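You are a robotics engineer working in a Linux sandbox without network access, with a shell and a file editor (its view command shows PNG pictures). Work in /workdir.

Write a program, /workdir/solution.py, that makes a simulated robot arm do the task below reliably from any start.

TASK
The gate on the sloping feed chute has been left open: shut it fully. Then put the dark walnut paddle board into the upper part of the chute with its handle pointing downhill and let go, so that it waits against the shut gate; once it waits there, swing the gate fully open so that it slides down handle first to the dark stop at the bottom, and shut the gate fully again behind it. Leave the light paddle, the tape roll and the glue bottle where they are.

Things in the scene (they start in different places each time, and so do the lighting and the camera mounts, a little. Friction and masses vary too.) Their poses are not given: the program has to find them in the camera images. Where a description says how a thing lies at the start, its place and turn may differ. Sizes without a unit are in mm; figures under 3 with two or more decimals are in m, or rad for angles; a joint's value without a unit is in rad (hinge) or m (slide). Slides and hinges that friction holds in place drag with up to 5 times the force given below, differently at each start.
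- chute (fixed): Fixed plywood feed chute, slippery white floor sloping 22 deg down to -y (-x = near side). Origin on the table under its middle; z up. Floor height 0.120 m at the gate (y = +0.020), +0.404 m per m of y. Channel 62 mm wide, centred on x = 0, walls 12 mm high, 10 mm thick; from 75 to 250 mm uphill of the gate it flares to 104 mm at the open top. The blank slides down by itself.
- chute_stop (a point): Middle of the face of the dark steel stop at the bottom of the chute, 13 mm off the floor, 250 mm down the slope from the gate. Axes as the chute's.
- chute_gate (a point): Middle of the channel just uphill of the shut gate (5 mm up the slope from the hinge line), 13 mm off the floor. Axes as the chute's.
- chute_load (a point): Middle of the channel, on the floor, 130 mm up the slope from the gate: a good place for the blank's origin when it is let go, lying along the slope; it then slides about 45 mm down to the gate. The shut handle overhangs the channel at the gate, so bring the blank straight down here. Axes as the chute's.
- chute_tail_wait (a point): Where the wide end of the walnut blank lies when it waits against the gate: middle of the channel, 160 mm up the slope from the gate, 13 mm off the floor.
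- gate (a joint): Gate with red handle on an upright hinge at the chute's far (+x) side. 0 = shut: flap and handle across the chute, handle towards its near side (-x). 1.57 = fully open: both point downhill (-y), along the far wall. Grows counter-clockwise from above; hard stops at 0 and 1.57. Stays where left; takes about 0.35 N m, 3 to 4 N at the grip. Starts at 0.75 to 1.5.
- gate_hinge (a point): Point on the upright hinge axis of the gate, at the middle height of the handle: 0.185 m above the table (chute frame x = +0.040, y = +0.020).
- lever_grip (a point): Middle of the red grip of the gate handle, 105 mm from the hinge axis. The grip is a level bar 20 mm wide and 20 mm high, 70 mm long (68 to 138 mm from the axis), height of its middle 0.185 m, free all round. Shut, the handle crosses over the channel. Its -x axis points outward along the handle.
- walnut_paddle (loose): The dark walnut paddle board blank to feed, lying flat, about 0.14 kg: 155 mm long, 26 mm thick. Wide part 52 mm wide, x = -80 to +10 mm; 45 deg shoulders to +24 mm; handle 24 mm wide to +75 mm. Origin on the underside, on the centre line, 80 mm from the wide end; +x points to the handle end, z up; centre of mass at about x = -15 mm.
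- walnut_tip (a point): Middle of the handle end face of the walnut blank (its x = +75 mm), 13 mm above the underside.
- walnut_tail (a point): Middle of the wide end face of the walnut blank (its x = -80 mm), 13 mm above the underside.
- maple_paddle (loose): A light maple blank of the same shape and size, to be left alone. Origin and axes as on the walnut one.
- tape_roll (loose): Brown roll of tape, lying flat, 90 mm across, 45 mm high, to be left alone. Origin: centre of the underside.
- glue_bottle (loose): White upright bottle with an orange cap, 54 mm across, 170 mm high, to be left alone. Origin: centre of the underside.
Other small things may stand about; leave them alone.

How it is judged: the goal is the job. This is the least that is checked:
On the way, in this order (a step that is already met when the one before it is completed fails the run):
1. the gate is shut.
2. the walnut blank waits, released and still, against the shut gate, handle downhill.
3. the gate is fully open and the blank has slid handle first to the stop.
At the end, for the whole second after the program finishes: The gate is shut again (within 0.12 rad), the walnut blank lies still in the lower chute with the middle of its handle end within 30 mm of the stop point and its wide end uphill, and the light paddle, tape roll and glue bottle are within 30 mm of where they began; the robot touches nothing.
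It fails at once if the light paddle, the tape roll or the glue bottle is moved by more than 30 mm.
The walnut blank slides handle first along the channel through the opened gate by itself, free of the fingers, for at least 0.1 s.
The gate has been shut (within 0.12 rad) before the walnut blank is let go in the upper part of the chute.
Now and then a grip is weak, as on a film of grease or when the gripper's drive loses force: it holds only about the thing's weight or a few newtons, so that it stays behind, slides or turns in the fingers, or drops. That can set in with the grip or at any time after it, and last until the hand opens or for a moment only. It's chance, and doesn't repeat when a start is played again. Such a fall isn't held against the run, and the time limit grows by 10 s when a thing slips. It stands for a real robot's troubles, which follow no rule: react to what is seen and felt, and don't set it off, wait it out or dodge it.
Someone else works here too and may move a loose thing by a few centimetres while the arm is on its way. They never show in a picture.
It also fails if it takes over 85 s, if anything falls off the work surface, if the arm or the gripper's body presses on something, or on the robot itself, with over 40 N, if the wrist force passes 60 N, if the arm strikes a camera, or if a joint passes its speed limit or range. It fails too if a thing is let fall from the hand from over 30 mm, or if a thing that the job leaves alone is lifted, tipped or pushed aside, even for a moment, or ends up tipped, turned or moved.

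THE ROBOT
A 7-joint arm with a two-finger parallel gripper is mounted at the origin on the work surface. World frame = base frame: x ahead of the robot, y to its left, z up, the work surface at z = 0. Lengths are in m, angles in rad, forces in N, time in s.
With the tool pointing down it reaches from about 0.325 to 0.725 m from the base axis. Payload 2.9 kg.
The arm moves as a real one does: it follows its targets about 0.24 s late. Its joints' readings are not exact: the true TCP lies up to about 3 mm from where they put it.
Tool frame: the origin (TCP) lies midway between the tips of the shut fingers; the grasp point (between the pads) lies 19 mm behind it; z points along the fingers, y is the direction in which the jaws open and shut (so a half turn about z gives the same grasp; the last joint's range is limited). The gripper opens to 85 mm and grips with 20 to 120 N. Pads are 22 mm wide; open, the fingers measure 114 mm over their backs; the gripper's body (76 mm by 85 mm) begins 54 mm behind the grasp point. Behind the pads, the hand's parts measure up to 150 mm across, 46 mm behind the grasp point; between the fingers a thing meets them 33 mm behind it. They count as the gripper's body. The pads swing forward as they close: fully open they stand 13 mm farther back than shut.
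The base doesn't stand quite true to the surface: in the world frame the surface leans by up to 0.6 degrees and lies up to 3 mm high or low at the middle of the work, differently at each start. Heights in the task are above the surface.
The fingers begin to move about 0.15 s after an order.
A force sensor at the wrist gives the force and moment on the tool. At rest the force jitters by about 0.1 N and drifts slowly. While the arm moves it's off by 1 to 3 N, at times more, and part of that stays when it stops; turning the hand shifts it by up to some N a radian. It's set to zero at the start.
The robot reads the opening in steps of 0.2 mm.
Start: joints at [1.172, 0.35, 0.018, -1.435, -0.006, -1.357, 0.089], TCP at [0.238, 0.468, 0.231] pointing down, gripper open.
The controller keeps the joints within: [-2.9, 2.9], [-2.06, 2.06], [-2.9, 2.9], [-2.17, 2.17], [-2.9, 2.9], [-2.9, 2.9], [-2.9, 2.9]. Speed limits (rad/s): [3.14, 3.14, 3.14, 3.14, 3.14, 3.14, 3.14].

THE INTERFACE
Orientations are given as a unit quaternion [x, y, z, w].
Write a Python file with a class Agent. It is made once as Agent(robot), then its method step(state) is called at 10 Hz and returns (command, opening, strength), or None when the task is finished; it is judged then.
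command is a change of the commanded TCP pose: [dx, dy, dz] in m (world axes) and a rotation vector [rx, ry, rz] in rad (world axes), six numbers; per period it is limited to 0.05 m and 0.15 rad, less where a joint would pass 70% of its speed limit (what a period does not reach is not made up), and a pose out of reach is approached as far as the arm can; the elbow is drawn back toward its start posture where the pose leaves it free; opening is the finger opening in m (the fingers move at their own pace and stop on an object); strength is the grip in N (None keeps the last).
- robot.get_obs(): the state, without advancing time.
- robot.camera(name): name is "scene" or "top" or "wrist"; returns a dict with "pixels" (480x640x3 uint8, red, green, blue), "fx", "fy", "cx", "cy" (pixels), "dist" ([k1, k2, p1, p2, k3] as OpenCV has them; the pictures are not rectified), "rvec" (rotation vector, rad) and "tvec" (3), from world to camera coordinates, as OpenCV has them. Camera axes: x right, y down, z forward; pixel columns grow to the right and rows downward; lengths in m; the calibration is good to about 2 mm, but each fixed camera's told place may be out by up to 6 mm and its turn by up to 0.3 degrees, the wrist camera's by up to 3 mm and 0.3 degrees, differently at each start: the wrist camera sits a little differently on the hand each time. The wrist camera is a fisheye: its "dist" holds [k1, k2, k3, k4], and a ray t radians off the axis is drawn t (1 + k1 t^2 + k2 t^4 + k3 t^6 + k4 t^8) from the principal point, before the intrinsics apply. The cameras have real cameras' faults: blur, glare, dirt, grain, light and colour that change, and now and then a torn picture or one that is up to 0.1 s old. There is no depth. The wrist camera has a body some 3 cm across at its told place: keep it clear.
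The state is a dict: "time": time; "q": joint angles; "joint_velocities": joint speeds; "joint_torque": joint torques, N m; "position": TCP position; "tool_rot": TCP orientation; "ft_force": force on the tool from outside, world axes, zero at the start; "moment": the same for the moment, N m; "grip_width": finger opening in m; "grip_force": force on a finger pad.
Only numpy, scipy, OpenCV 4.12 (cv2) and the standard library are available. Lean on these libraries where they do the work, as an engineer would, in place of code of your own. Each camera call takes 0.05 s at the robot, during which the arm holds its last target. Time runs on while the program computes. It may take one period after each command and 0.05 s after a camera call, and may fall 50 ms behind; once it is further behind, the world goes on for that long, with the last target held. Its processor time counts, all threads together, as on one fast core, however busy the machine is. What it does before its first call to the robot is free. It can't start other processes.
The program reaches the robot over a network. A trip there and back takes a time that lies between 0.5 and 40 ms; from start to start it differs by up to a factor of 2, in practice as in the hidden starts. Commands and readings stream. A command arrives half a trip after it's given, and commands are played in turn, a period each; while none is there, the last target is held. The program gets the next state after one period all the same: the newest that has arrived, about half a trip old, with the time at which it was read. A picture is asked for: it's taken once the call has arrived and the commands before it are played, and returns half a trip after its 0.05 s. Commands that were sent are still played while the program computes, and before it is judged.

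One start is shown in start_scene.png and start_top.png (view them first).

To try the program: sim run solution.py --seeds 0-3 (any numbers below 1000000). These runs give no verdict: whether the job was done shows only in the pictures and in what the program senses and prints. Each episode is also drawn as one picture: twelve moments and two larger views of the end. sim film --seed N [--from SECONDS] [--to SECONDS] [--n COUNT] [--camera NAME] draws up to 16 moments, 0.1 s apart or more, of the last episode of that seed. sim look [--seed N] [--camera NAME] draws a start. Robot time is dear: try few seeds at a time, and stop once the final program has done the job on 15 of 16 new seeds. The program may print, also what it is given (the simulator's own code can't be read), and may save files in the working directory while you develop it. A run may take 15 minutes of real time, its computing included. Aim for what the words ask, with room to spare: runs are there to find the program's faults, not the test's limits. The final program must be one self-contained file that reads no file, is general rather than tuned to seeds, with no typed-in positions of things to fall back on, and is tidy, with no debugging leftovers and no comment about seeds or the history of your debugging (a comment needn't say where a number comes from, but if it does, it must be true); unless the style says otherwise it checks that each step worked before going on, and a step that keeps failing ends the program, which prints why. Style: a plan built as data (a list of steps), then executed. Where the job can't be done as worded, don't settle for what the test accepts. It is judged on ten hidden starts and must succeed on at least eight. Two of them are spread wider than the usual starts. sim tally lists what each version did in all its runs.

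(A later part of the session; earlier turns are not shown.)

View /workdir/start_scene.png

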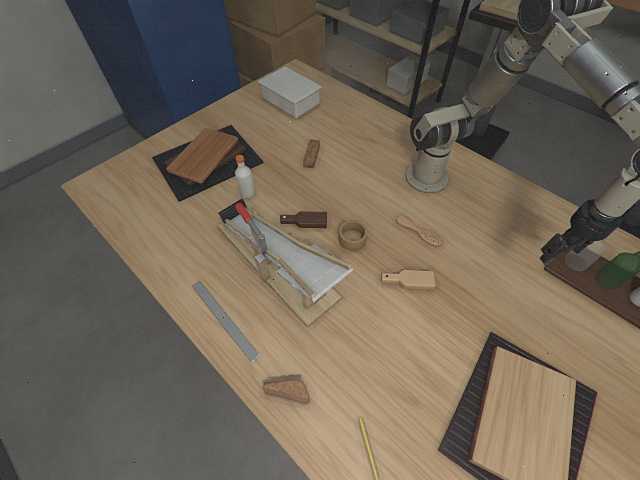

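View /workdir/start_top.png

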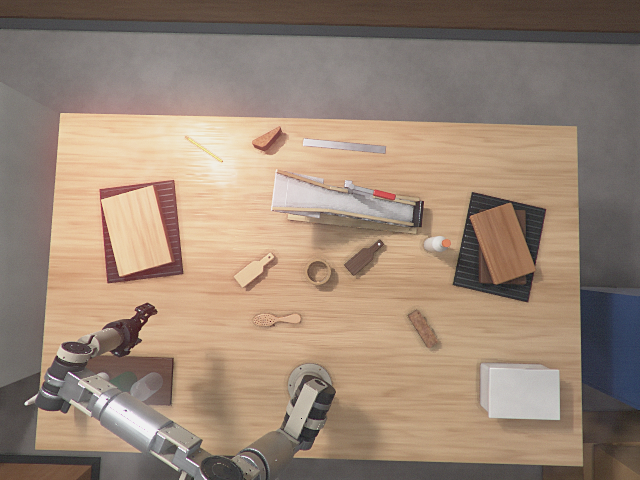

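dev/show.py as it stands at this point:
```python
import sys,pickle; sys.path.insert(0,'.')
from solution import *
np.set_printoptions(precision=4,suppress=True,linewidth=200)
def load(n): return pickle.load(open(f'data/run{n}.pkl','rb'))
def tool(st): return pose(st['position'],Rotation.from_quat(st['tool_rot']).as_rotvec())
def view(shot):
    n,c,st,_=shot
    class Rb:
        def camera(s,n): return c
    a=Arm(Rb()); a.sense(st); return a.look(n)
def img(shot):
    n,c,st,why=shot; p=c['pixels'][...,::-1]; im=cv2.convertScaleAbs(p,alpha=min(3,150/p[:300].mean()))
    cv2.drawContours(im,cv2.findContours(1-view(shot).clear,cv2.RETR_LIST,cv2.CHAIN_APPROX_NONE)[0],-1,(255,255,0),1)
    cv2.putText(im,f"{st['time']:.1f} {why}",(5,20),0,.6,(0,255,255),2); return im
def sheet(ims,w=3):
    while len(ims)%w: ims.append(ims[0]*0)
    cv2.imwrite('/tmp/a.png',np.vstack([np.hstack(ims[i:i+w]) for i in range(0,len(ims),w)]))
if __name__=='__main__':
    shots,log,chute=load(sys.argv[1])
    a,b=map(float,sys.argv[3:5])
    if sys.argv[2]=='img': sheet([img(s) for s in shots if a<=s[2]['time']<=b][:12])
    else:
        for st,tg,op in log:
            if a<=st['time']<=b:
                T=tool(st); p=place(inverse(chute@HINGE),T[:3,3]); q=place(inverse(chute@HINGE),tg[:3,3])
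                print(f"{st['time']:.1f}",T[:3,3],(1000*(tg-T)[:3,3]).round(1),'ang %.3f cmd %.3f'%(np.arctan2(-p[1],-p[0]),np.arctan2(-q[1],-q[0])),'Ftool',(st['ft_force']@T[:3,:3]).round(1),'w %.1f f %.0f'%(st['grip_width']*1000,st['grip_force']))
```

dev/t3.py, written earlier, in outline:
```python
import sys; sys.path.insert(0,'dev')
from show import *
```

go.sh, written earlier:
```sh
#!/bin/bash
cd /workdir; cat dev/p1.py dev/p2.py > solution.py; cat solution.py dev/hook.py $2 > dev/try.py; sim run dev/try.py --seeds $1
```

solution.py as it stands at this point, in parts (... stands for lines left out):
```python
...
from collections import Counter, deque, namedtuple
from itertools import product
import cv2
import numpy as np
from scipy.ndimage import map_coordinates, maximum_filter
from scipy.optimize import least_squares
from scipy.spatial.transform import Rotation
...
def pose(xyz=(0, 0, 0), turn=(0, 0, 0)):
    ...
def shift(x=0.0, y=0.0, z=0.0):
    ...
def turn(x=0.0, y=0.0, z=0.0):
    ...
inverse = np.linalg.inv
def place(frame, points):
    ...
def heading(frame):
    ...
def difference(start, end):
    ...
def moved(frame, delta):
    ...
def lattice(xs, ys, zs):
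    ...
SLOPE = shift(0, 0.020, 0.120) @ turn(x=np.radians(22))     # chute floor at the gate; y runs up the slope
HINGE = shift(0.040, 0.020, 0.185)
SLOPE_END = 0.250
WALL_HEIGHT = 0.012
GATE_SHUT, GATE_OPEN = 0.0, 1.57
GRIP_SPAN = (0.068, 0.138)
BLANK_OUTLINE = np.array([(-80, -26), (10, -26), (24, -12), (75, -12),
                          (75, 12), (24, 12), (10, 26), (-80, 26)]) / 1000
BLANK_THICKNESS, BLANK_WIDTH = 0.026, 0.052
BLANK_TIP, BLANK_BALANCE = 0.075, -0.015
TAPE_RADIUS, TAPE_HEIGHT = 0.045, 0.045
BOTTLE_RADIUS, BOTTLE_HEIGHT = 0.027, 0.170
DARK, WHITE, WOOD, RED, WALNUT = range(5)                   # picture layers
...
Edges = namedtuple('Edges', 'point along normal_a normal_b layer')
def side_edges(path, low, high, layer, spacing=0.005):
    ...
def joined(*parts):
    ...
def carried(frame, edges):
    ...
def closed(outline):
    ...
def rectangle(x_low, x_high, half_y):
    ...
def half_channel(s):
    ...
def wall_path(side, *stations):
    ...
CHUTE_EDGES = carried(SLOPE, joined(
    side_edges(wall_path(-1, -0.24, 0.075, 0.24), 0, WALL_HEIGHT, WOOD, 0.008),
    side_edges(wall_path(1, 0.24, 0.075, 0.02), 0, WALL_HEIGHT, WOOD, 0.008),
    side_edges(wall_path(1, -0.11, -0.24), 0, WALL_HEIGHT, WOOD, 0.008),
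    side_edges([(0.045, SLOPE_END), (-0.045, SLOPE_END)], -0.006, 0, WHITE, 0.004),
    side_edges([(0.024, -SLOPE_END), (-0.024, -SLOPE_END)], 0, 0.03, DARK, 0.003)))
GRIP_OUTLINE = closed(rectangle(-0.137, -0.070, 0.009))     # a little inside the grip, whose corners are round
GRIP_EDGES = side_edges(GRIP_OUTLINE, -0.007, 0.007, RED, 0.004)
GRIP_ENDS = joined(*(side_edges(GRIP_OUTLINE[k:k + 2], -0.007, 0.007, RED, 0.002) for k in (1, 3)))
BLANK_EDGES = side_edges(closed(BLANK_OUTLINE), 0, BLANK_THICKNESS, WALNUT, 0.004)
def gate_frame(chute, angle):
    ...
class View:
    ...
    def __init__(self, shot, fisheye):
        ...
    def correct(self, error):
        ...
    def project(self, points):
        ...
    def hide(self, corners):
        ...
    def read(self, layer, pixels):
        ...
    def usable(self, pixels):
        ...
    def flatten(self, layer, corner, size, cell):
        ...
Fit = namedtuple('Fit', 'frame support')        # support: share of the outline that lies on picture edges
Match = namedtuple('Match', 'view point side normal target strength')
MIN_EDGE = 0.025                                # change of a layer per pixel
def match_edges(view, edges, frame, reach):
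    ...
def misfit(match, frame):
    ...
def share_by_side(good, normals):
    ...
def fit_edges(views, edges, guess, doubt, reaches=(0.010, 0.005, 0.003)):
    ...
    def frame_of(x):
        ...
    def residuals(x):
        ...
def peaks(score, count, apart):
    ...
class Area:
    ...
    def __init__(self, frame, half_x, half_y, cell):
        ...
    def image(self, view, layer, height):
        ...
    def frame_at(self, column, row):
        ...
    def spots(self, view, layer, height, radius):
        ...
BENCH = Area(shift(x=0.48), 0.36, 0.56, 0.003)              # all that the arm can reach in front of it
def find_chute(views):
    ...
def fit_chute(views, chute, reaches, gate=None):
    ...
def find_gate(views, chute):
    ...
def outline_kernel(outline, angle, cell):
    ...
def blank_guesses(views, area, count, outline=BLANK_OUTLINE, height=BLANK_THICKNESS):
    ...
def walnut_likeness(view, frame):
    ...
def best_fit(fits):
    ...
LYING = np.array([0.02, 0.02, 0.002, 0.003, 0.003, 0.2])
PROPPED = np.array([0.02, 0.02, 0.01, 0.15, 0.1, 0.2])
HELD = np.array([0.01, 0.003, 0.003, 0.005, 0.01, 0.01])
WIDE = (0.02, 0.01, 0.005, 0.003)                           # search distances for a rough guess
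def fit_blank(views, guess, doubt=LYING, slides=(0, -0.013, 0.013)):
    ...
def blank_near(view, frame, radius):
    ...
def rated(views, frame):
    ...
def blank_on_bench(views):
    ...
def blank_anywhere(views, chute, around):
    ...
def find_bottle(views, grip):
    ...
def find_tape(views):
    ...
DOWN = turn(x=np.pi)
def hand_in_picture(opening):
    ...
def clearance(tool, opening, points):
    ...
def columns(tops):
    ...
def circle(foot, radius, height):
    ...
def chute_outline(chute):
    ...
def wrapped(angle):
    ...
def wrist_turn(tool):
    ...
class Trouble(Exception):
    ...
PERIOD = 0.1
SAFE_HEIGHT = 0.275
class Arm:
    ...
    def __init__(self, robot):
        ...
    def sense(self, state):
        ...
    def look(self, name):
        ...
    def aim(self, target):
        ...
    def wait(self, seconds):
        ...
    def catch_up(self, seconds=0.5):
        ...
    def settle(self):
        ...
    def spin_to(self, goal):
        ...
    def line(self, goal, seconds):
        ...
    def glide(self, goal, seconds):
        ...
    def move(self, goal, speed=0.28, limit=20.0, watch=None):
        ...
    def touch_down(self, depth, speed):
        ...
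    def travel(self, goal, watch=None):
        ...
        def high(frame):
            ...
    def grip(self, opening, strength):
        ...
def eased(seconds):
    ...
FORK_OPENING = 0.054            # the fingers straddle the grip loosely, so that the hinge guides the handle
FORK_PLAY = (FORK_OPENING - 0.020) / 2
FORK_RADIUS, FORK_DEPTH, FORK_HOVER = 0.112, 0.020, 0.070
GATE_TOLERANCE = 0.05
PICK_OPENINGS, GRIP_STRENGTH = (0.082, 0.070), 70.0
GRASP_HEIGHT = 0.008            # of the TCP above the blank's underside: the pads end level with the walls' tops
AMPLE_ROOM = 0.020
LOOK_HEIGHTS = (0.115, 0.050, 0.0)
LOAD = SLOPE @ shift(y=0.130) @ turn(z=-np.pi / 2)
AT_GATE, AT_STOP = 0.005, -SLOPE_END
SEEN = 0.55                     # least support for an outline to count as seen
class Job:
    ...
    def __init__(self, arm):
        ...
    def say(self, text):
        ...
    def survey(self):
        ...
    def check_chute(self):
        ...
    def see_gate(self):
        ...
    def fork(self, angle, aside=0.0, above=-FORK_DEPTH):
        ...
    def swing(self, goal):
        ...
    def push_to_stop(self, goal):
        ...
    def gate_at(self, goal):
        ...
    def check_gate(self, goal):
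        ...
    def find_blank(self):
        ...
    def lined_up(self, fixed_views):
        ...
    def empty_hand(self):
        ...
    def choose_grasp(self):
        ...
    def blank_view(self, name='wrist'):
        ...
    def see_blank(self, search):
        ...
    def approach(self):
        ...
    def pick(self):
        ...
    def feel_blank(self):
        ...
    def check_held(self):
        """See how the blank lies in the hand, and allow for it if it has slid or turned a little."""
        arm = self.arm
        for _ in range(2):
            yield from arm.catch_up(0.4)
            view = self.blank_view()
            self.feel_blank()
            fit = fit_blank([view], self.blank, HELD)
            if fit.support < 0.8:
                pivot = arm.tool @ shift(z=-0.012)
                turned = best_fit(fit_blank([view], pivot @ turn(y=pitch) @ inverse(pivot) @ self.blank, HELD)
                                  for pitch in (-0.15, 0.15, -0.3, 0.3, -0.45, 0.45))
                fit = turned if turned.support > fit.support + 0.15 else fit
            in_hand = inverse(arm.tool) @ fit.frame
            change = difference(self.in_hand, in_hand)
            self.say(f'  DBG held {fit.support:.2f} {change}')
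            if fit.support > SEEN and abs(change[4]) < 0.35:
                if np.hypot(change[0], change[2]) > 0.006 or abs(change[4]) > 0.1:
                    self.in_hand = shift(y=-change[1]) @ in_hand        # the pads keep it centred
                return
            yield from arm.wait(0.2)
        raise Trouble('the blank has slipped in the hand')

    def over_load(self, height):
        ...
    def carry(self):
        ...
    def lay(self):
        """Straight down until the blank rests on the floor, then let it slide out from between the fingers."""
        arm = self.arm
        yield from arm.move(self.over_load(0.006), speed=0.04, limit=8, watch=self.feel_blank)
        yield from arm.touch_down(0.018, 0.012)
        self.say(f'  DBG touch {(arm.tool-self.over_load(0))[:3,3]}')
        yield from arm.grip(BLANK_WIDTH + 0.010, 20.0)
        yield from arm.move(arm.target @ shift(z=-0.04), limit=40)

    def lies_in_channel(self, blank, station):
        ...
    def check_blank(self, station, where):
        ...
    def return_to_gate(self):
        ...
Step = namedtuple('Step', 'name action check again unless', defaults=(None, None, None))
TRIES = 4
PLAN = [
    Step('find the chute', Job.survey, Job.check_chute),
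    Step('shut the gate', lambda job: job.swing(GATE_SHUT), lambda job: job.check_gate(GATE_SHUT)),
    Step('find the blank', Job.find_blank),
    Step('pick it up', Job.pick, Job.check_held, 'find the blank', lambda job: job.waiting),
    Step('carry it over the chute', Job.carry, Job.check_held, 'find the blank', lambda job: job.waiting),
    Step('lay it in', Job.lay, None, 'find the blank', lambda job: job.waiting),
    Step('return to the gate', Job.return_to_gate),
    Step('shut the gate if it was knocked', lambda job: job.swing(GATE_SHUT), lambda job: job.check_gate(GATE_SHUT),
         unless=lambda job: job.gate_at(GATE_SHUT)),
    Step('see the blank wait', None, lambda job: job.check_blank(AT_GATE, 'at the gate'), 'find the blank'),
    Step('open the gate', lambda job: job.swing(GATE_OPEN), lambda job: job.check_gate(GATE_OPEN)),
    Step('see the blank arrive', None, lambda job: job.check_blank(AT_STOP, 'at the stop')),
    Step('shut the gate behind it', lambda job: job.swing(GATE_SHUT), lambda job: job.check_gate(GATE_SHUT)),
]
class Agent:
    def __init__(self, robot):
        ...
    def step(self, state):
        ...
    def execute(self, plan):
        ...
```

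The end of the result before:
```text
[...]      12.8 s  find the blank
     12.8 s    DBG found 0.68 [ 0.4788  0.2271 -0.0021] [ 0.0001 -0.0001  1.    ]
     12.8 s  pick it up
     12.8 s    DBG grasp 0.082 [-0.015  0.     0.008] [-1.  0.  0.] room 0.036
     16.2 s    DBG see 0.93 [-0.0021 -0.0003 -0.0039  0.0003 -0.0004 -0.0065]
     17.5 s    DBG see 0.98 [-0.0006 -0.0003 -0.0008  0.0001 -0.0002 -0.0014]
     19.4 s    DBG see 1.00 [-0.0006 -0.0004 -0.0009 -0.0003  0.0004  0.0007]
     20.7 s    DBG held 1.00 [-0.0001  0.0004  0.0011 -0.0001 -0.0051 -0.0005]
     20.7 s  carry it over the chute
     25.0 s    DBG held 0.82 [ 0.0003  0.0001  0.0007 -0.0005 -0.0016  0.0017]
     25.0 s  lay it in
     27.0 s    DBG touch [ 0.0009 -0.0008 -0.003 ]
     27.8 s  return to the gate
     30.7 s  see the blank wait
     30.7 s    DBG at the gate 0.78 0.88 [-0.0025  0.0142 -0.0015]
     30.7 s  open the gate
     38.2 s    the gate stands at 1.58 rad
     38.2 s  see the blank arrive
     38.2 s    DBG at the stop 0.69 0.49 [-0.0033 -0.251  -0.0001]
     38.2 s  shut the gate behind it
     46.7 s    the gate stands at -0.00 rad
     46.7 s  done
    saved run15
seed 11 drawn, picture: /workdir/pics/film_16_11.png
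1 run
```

```bash
cd /workdir; python3 dev/show.py 14 log 24.5 28.6; cat > dev/t8.py <<'E'
import sys,time; sys.path.insert(0,'dev')
from t3 import *
shots,log,chute=load(14); ims=[]
for s in shots:
    if s[3]=='blank_view' and 17<s[2]['time']<27:
        v=view(s); T=tool(s[2]); im=cv2.resize(img(s),None,fx=3,fy=3,interpolation=cv2.INTER_CUBIC)
        if s[2]['time']<19: G=blank_near(v,shift(*T[:2,3]),0.05).frame; continue
        if s[2]['time']<21: T0=T
        f=fit_blank([v],T@inverse(T0)@G,HELD); print(f.support,difference(inverse(T0)@G,inverse(T)@f.frame)); draw(im,v,BLANK_EDGES,f.frame,3,(0,255,0)); ims.append(im[300:1150,620:1280])
sheet(ims)
E
python3 dev/t8.py
```

View /tmp/a.png

```text
24.5 [ 0.6142 -0.0027  0.2812] [42.8 99.5 -6.2] ang 0.021 cmd -1.079 Ftool [0.2 0.1 1.2] w 50.2 f 78
24.6 [0.6282 0.0303 0.2813] [36.6 83.4 -6.3] ang -0.381 cmd -1.194 Ftool [-0.6 -0.5  1.4] w 50.2 f 78
24.7 [0.6403 0.0622 0.2813] [29.5 62.3 -6.3] ang -0.752 cmd -1.256 Ftool [-0.9 -0.3  2.1] w 50.2 f 78
24.8 [0.6503 0.0879 0.2814] [21.2 40.4 -6.4] ang -0.987 cmd -1.275 Ftool [-0.4 -1.   1.5] w 50.2 f 78
24.9 [0.6583 0.1063 0.2813] [13.2 21.9 -6.3] ang -1.124 cmd -1.275 Ftool [-0.5 -0.5  0.6] w 50.2 f 78
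25.0 [0.6637 0.1195 0.2812] [ 7.8  8.8 -6.2] ang -1.201 cmd -1.275 Ftool [-0.6 -0.7  1.4] w 50.2 f 78
25.1 [0.6672 0.1254 0.2798] [ 4.3  2.8 -9.9] ang -1.240 cmd -1.275 Ftool [-0.6 -0.4  1.8] w 50.2 f 78
25.2 [0.6694 0.127  0.2781] [  2.2   1.3 -21.1] ang -1.258 cmd -1.275 Ftool [ 0.4 -0.9  1.4] w 50.2 f 78
25.3 [0.67   0.1271 0.2759] [  1.6   1.2 -35.5] ang -1.262 cmd -1.276 Ftool [ 0.2 -0.1  1. ] w 50.2 f 78
25.4 [0.6724 0.1275 0.2727] [ -0.9   0.7 -49. ] ang -1.281 cmd -1.276 Ftool [-0.7 -0.4  0. ] w 50.2 f 78
25.5 [0.6727 0.1272 0.2614] [ -1.2   1.  -50.4] ang -1.282 cmd -1.276 Ftool [-0.2  0.1  1. ] w 50.2 f 78
25.6 [0.6727 0.1275 0.2474] [ -1.1   0.7 -41.5] ang -1.282 cmd -1.276 Ftool [ 0.5 -0.6  1. ] w 50.2 f 78
25.7 [0.6727 0.1277 0.2334] [ -1.1   0.5 -27.5] ang -1.283 cmd -1.276 Ftool [-0.2 -0.3  2.9] w 50.2 f 78
25.8 [0.6724 0.1278 0.2217] [ -0.9   0.4 -15.8] ang -1.281 cmd -1.276 Ftool [ 0.6 -0.6  1.7] w 50.2 f 78
25.9 [0.6721 0.1278 0.2141] [-0.5  0.4 -8.3] ang -1.279 cmd -1.276 Ftool [-0.  -0.3  1.3] w 50.2 f 78
26.0 [0.6719 0.1276 0.2104] [-0.4  0.6 -4.5] ang -1.277 cmd -1.276 Ftool [ 0.6 -0.5  1.3] w 50.2 f 78
26.1 [0.6718 0.1275 0.2085] [-0.3  0.8 -2.7] ang -1.276 cmd -1.276 Ftool [ 0.2 -0.2  1.1] w 50.2 f 78
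26.2 [0.6718 0.1273 0.2076] [-0.2  0.9 -1.8] ang -1.276 cmd -1.276 Ftool [ 0.1 -0.2  1.4] w 50.2 f 78
26.3 [0.6717 0.1272 0.2072] [-0.2  1.  -3.1] ang -1.275 cmd -1.276 Ftool [-0.1 -0.1  1. ] w 50.2 f 78
26.5 [0.6717 0.127  0.2068] [-0.2  1.2 -7.2] ang -1.275 cmd -1.276 Ftool [0.  0.  1.3] w 50.2 f 78
26.6 [0.6718 0.1269 0.2062] [ -0.2   1.3 -12.4] ang -1.275 cmd -1.276 Ftool [-0.  -0.1  1.1] w 50.2 f 78
26.7 [0.6718 0.1268 0.2043] [ -0.3   1.4 -16.2] ang -1.275 cmd -1.276 Ftool [0.2 0.3 1.1] w 50.2 f 78
26.8 [0.6717 0.127  0.2008] [ -0.2   1.3 -17.1] ang -1.275 cmd -1.276 Ftool [ 0.  -0.1  1.1] w 50.2 f 78
26.9 [0.6716 0.1273 0.1961] [ -0.1   0.9 -14.2] ang -1.275 cmd -1.276 Ftool [ 0.2 -0.6  0.7] w 50.2 f 78
27.0 [0.6715 0.1276 0.1912] [-0.   0.7 -9.3] ang -1.274 cmd -1.276 Ftool [ 0.4 -0.4  1. ] w 50.2 f 78
27.1 [0.6724 0.1269 0.1889] [-0.8  1.4 -7. ] ang -1.279 cmd -1.276 Ftool [ 0.2 -0.6 -6.1] w 50.2 f 79
27.2 [0.6733 0.123  0.1874] [-1.8  5.2 -5.5] ang -1.279 cmd -1.276 Ftool [-0.3 -0.3 -6. ] w 50.2 f 79
27.3 [0.6741 0.1158 0.1853] [-2.6 12.4 -4.6] ang -1.271 cmd -1.276 Ftool [ 3.9 -0.9 -7.7] w 50.2 f 79
27.4 [0.6742 0.1162 0.1852] [-2.6 12.  -5.7] ang -1.272 cmd -1.276 Ftool [ 1.5  0.1 -8.7] w 50.2 f 79
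27.5 [0.6742 0.1162 0.185 ] [-2.7 12.  -1.9] ang -1.272 cmd -1.276 Ftool [  1.5   0.5 -10. ] w 50.2 f 79
27.6 [0.6742 0.1162 0.1847] [-2.7 12.  -1.6] ang -1.272 cmd -1.276 Ftool [  1.7   0.9 -11.5] w 50.2 f 79
27.7 [0.6742 0.1162 0.1847] [-2.7 12.  -1.6] ang -1.272 cmd -1.276 Ftool [  1.6   0.9 -11.5] w 50.2 f 79
27.8 [0.6738 0.1167 0.1838] [-2.3 11.6 -0.7] ang -1.270 cmd -1.276 Ftool [ 1.3  1.1 -0.5] w 55.1 f 0
27.9 [0.673  0.1215 0.1831] [-1.5  6.8 -0.1] ang -1.274 cmd -1.276 Ftool [-0.2 -0.  -0.6] w 61.9 f 0
28.0 [0.6726 0.1239 0.1831] [-1.1  2.9  6. ] ang -1.275 cmd -1.273 Ftool [-0.  -0.4 -0.6] w 61.9 f 0
28.1 [0.6717 0.1258 0.183 ] [-0.3 -2.3 19.5] ang -1.273 cmd -1.266 Ftool [-0.4 -0.  -0.4] w 61.9 f 0
28.2 [0.6699 0.1271 0.183 ] [ 1.4 -6.8 32.8] ang -1.262 cmd -1.258 Ftool [0.2 0.5 0.4] w 61.9 f 0
28.3 [0.6693 0.1279 0.1872] [ 1.9 -9.1 34.7] ang -1.259 cmd -1.255 Ftool [-0.1 -0.1  0.1] w 61.9 f 0
28.4 [0.6695 0.1282 0.1949] [ 1.8 -9.4 32.6] ang -1.261 cmd -1.255 Ftool [-0.3  0.1  0.4] w 61.9 f 0
28.5 [0.6698 0.128  0.2055] [ 1.4 -9.2 35.1] ang -1.263 cmd -1.255 Ftool [ 0.6 -0.2 -0.5] w 61.9 f 0
28.6 [0.6703 0.1257 0.2155] [ 0.9 -6.8 40.9] ang -1.262 cmd -1.255 Ftool [-0.4  0.  -0.5] w 61.9 f 0
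0.6842358604091456 [-0.      0.0003 -0.0003  0.0002 -0.0099 -0.0006]
0.7286821705426356 [-0.0005 -0.002  -0.001  -0.0003 -0.0105 -0.0028]
0.682933975443884 [ 0.0004 -0.0021  0.      0.0006 -0.0069  0.0001]
```

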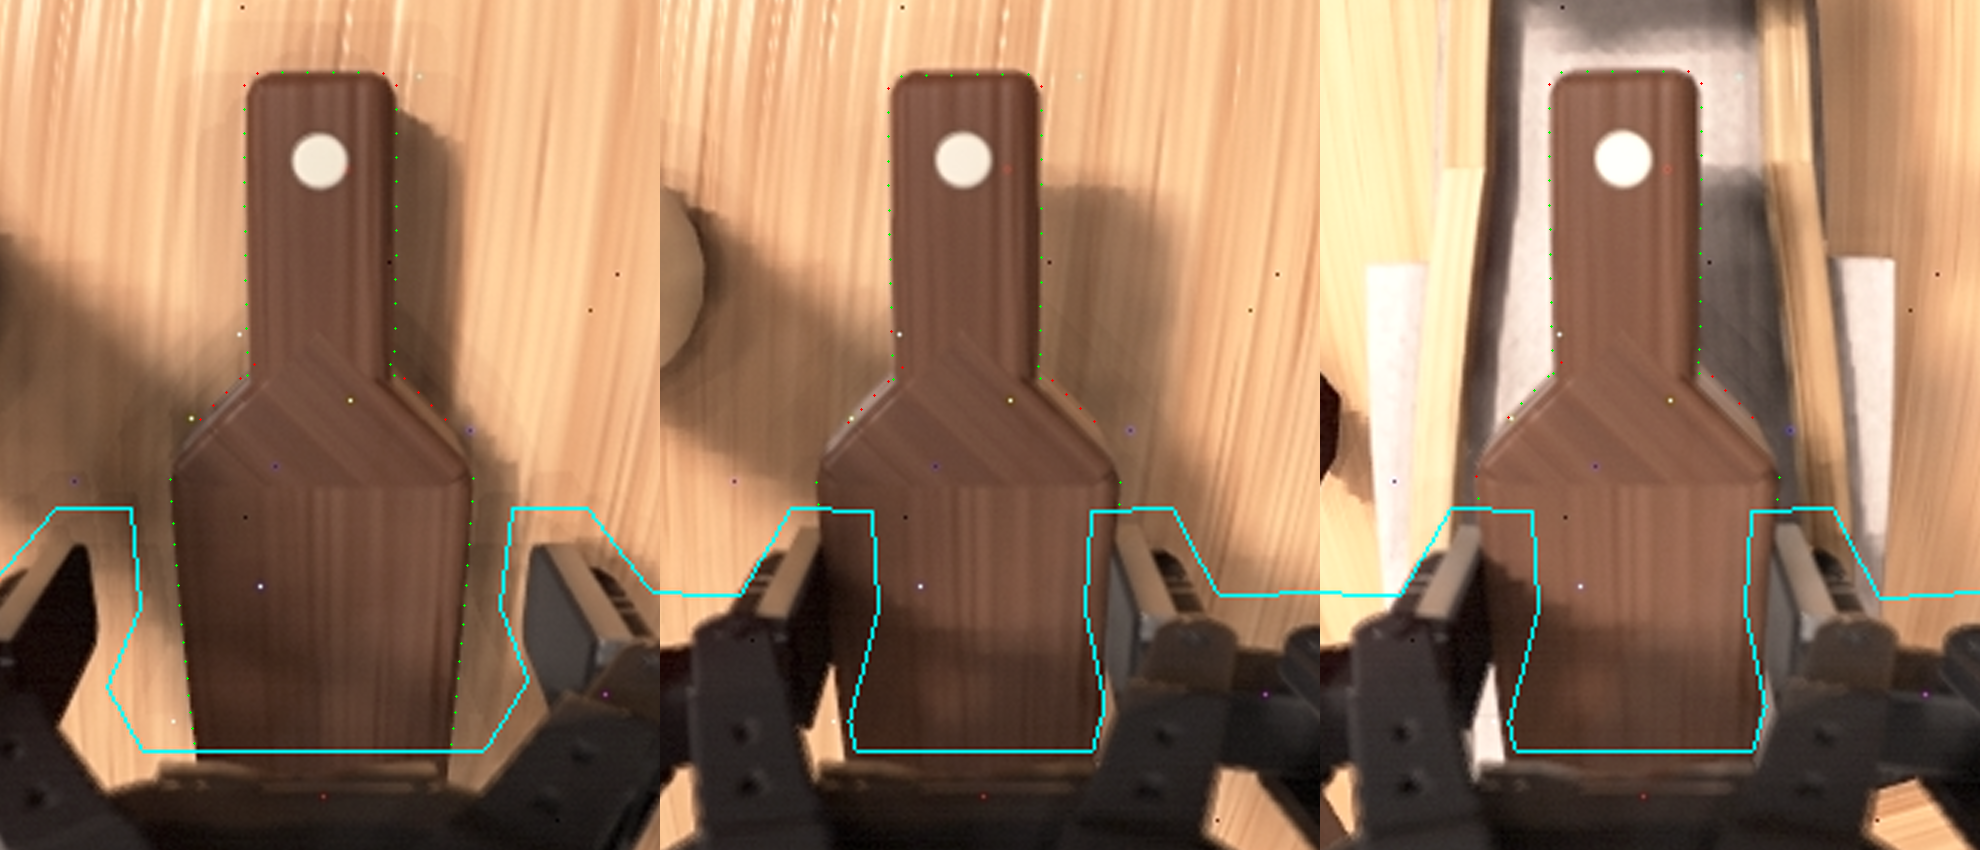

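```bash
cd /workdir; python3 - <<'E'
def rep(a,b):
    global s
    assert s.count(a)==1,a
    s=s.replace(a,b)
s=open('dev/p2.py').read()
rep("            if fit.support < 0.8:\n                pivot","            if fit.support < 0.6:\n                pivot")
rep("(-0.15, 0.15, -0.3, 0.3, -0.45, 0.45)","(-0.2, 0.2, -0.32, 0.32, -0.5, 0.5)")
rep("turned.support > fit.support + 0.15","turned.support > fit.support + 0.2")
rep("if fit.support > SEEN and abs(change[4]) < 0.35:","if fit.support > 0.45 and abs(change[4]) < 0.4:")
rep("arm.move(self.over_load(0.006), speed=0.04, limit=8, watch=self.feel_blank)\n        yield from arm.touch_down(0.018, 0.012)","arm.move(self.over_load(0.012), speed=0.04, limit=8, watch=self.feel_blank)\n        yield from arm.touch_down(0.024, 0.016)")
open('dev/p2.py','w').write(s)
E
cat > dev/drop.tpl <<'E'

_A2=Agent
class Agent(_A2):
    t0=None
    def step(s,st):
        out=super().step(st)
        if out is None: return out
        if s.t0 is None and out[1]==0: s.t0=st['time']
        if s.t0 is not None and DELAY<st['time']-s.t0<DELAY+0.25:
            print('   TEST drop',st['position']); out=(out[0],0.075,out[2])
        return out
E
t(){ sed "s/DELAY/$2/g" dev/drop.tpl > dev/drop.py; dev/go.sh $1 dev/drop.py | grep -v "DBG see\|DBG held"; }; t 4 3.3; t 6 3.2; t 7 3.7
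```

```text
seed 4: ran (33.47 s, 0.34 s of it while the program computed)
  peaks (forces smoothed over 0.04 s; joint_speed as a share of its limit): {'wrist_N': 26.13, 'joint_speed': 0.4}
  printed:
      0.0 s  find the chute
      4.4 s  shut the gate
     13.1 s    the gate stands at 0.05 rad, not at 0.00
     13.1 s  shut the gate
     20.1 s    the gate stands at 0.05 rad, not at 0.00
     20.1 s  shut the gate
     26.1 s    the gate stands at 0.05 rad, not at 0.00
     26.1 s  shut the gate
     32.1 s  giving up: "shut the gate" failed 4 times; the gate stands at 0.05 rad, not at 0.00
    saved run16
seed 4 drawn, picture: /workdir/pics/film_17_4.png
1 run
seed 6: ran (48.38 s, 2.92 s of it while the program computed)
  peaks (forces smoothed over 0.04 s; joint_speed as a share of its limit): {'wrist_N': 19.14, 'joint_speed': 0.48}
  printed:
      0.0 s  find the chute
      4.6 s  shut the gate
     13.4 s    the gate stands at -0.00 rad
     13.4 s  find the blank
     13.4 s    DBG found 0.71 [ 0.4857  0.2466 -0.    ] [ 0.0001 -0.0001  1.    ]
     13.4 s  pick it up
     13.4 s    DBG grasp 0.082 [-0.015  0.     0.008] [-1.  0.  0.] room 0.056
     21.8 s  carry it over the chute
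       TEST drop [0.5902 0.1631 0.2806]
       TEST drop [0.6124 0.1409 0.2806]
       TEST drop [0.632  0.1181 0.2805]
     24.2 s    the blank is not between the pads (opening 70 mm)
     24.2 s  find the blank
     28.1 s    DBG found 0.74 [0.6588 0.0443 0.156 ] [-0.049  -0.3778  0.9246]
     28.1 s  return to the gate
     31.4 s  see the blank wait
     31.4 s    DBG at the gate 0.91 0.83 [ 0.0041  0.0138 -0.0018]
     31.4 s  open the gate
     38.8 s    the gate stands at 1.58 rad
     38.8 s  see the blank arrive
     38.8 s    DBG at the stop 0.75 0.55 [-0.0054 -0.2518 -0.0008]
     38.8 s  shut the gate behind it
     47.0 s    the gate stands at 0.00 rad
     47.0 s  done
    saved run17
seed 6 drawn, picture: /workdir/pics/film_18_6.png
1 run
seed 7: ran (64.86 s, 3.12 s of it while the program computed)
  peaks (forces smoothed over 0.04 s; joint_speed as a share of its limit): {'wrist_N': 18.88, 'joint_speed': 0.41}
  printed:
      0.0 s  find the chute
      4.3 s  shut the gate
     14.1 s    the gate stands at 0.00 rad
     14.1 s  find the blank
     14.1 s    DBG found 0.96 [ 0.4182 -0.22    0.001 ] [-0.0003 -0.0004  1.    ]
     14.1 s  pick it up
     14.1 s    DBG grasp 0.082 [-0.015  0.     0.008] [1. 0. 0.] room 0.109
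     22.5 s  carry it over the chute
       TEST drop [0.5624 0.0616 0.2793]
       TEST drop [0.5784 0.0946 0.2794]
       TEST drop [0.593  0.1224 0.2794]
     25.2 s    the blank is not between the pads (opening 70 mm)
     25.2 s  find the blank
     29.4 s    DBG found 0.82 [0.6316 0.109  0.187 ] [-0.0152  0.2016  0.9794]
     29.4 s  pick it up
     29.4 s    DBG grasp 0.082 [-0.015  0.     0.008] [-1.  0.  0.] room 0.026
     39.3 s  carry it over the chute
     42.6 s  lay it in
     44.8 s    DBG touch [ 0.0013 -0.0015 -0.0039]
     45.6 s  return to the gate
     48.5 s  see the blank wait
     48.5 s    DBG at the gate 0.73 0.88 [-0.0009  0.0128 -0.0014]
     48.5 s  open the gate
     56.0 s    the gate stands at 1.58 rad
     56.0 s  see the blank arrive
     56.0 s    DBG at the stop 0.82 0.59 [-0.0048 -0.2545 -0.0005]
     56.0 s  shut the gate behind it
     63.5 s    the gate stands at 0.01 rad
     63.5 s  done
    saved run18
seed 7 drawn, picture: /workdir/pics/film_19_7.png
1 run
```

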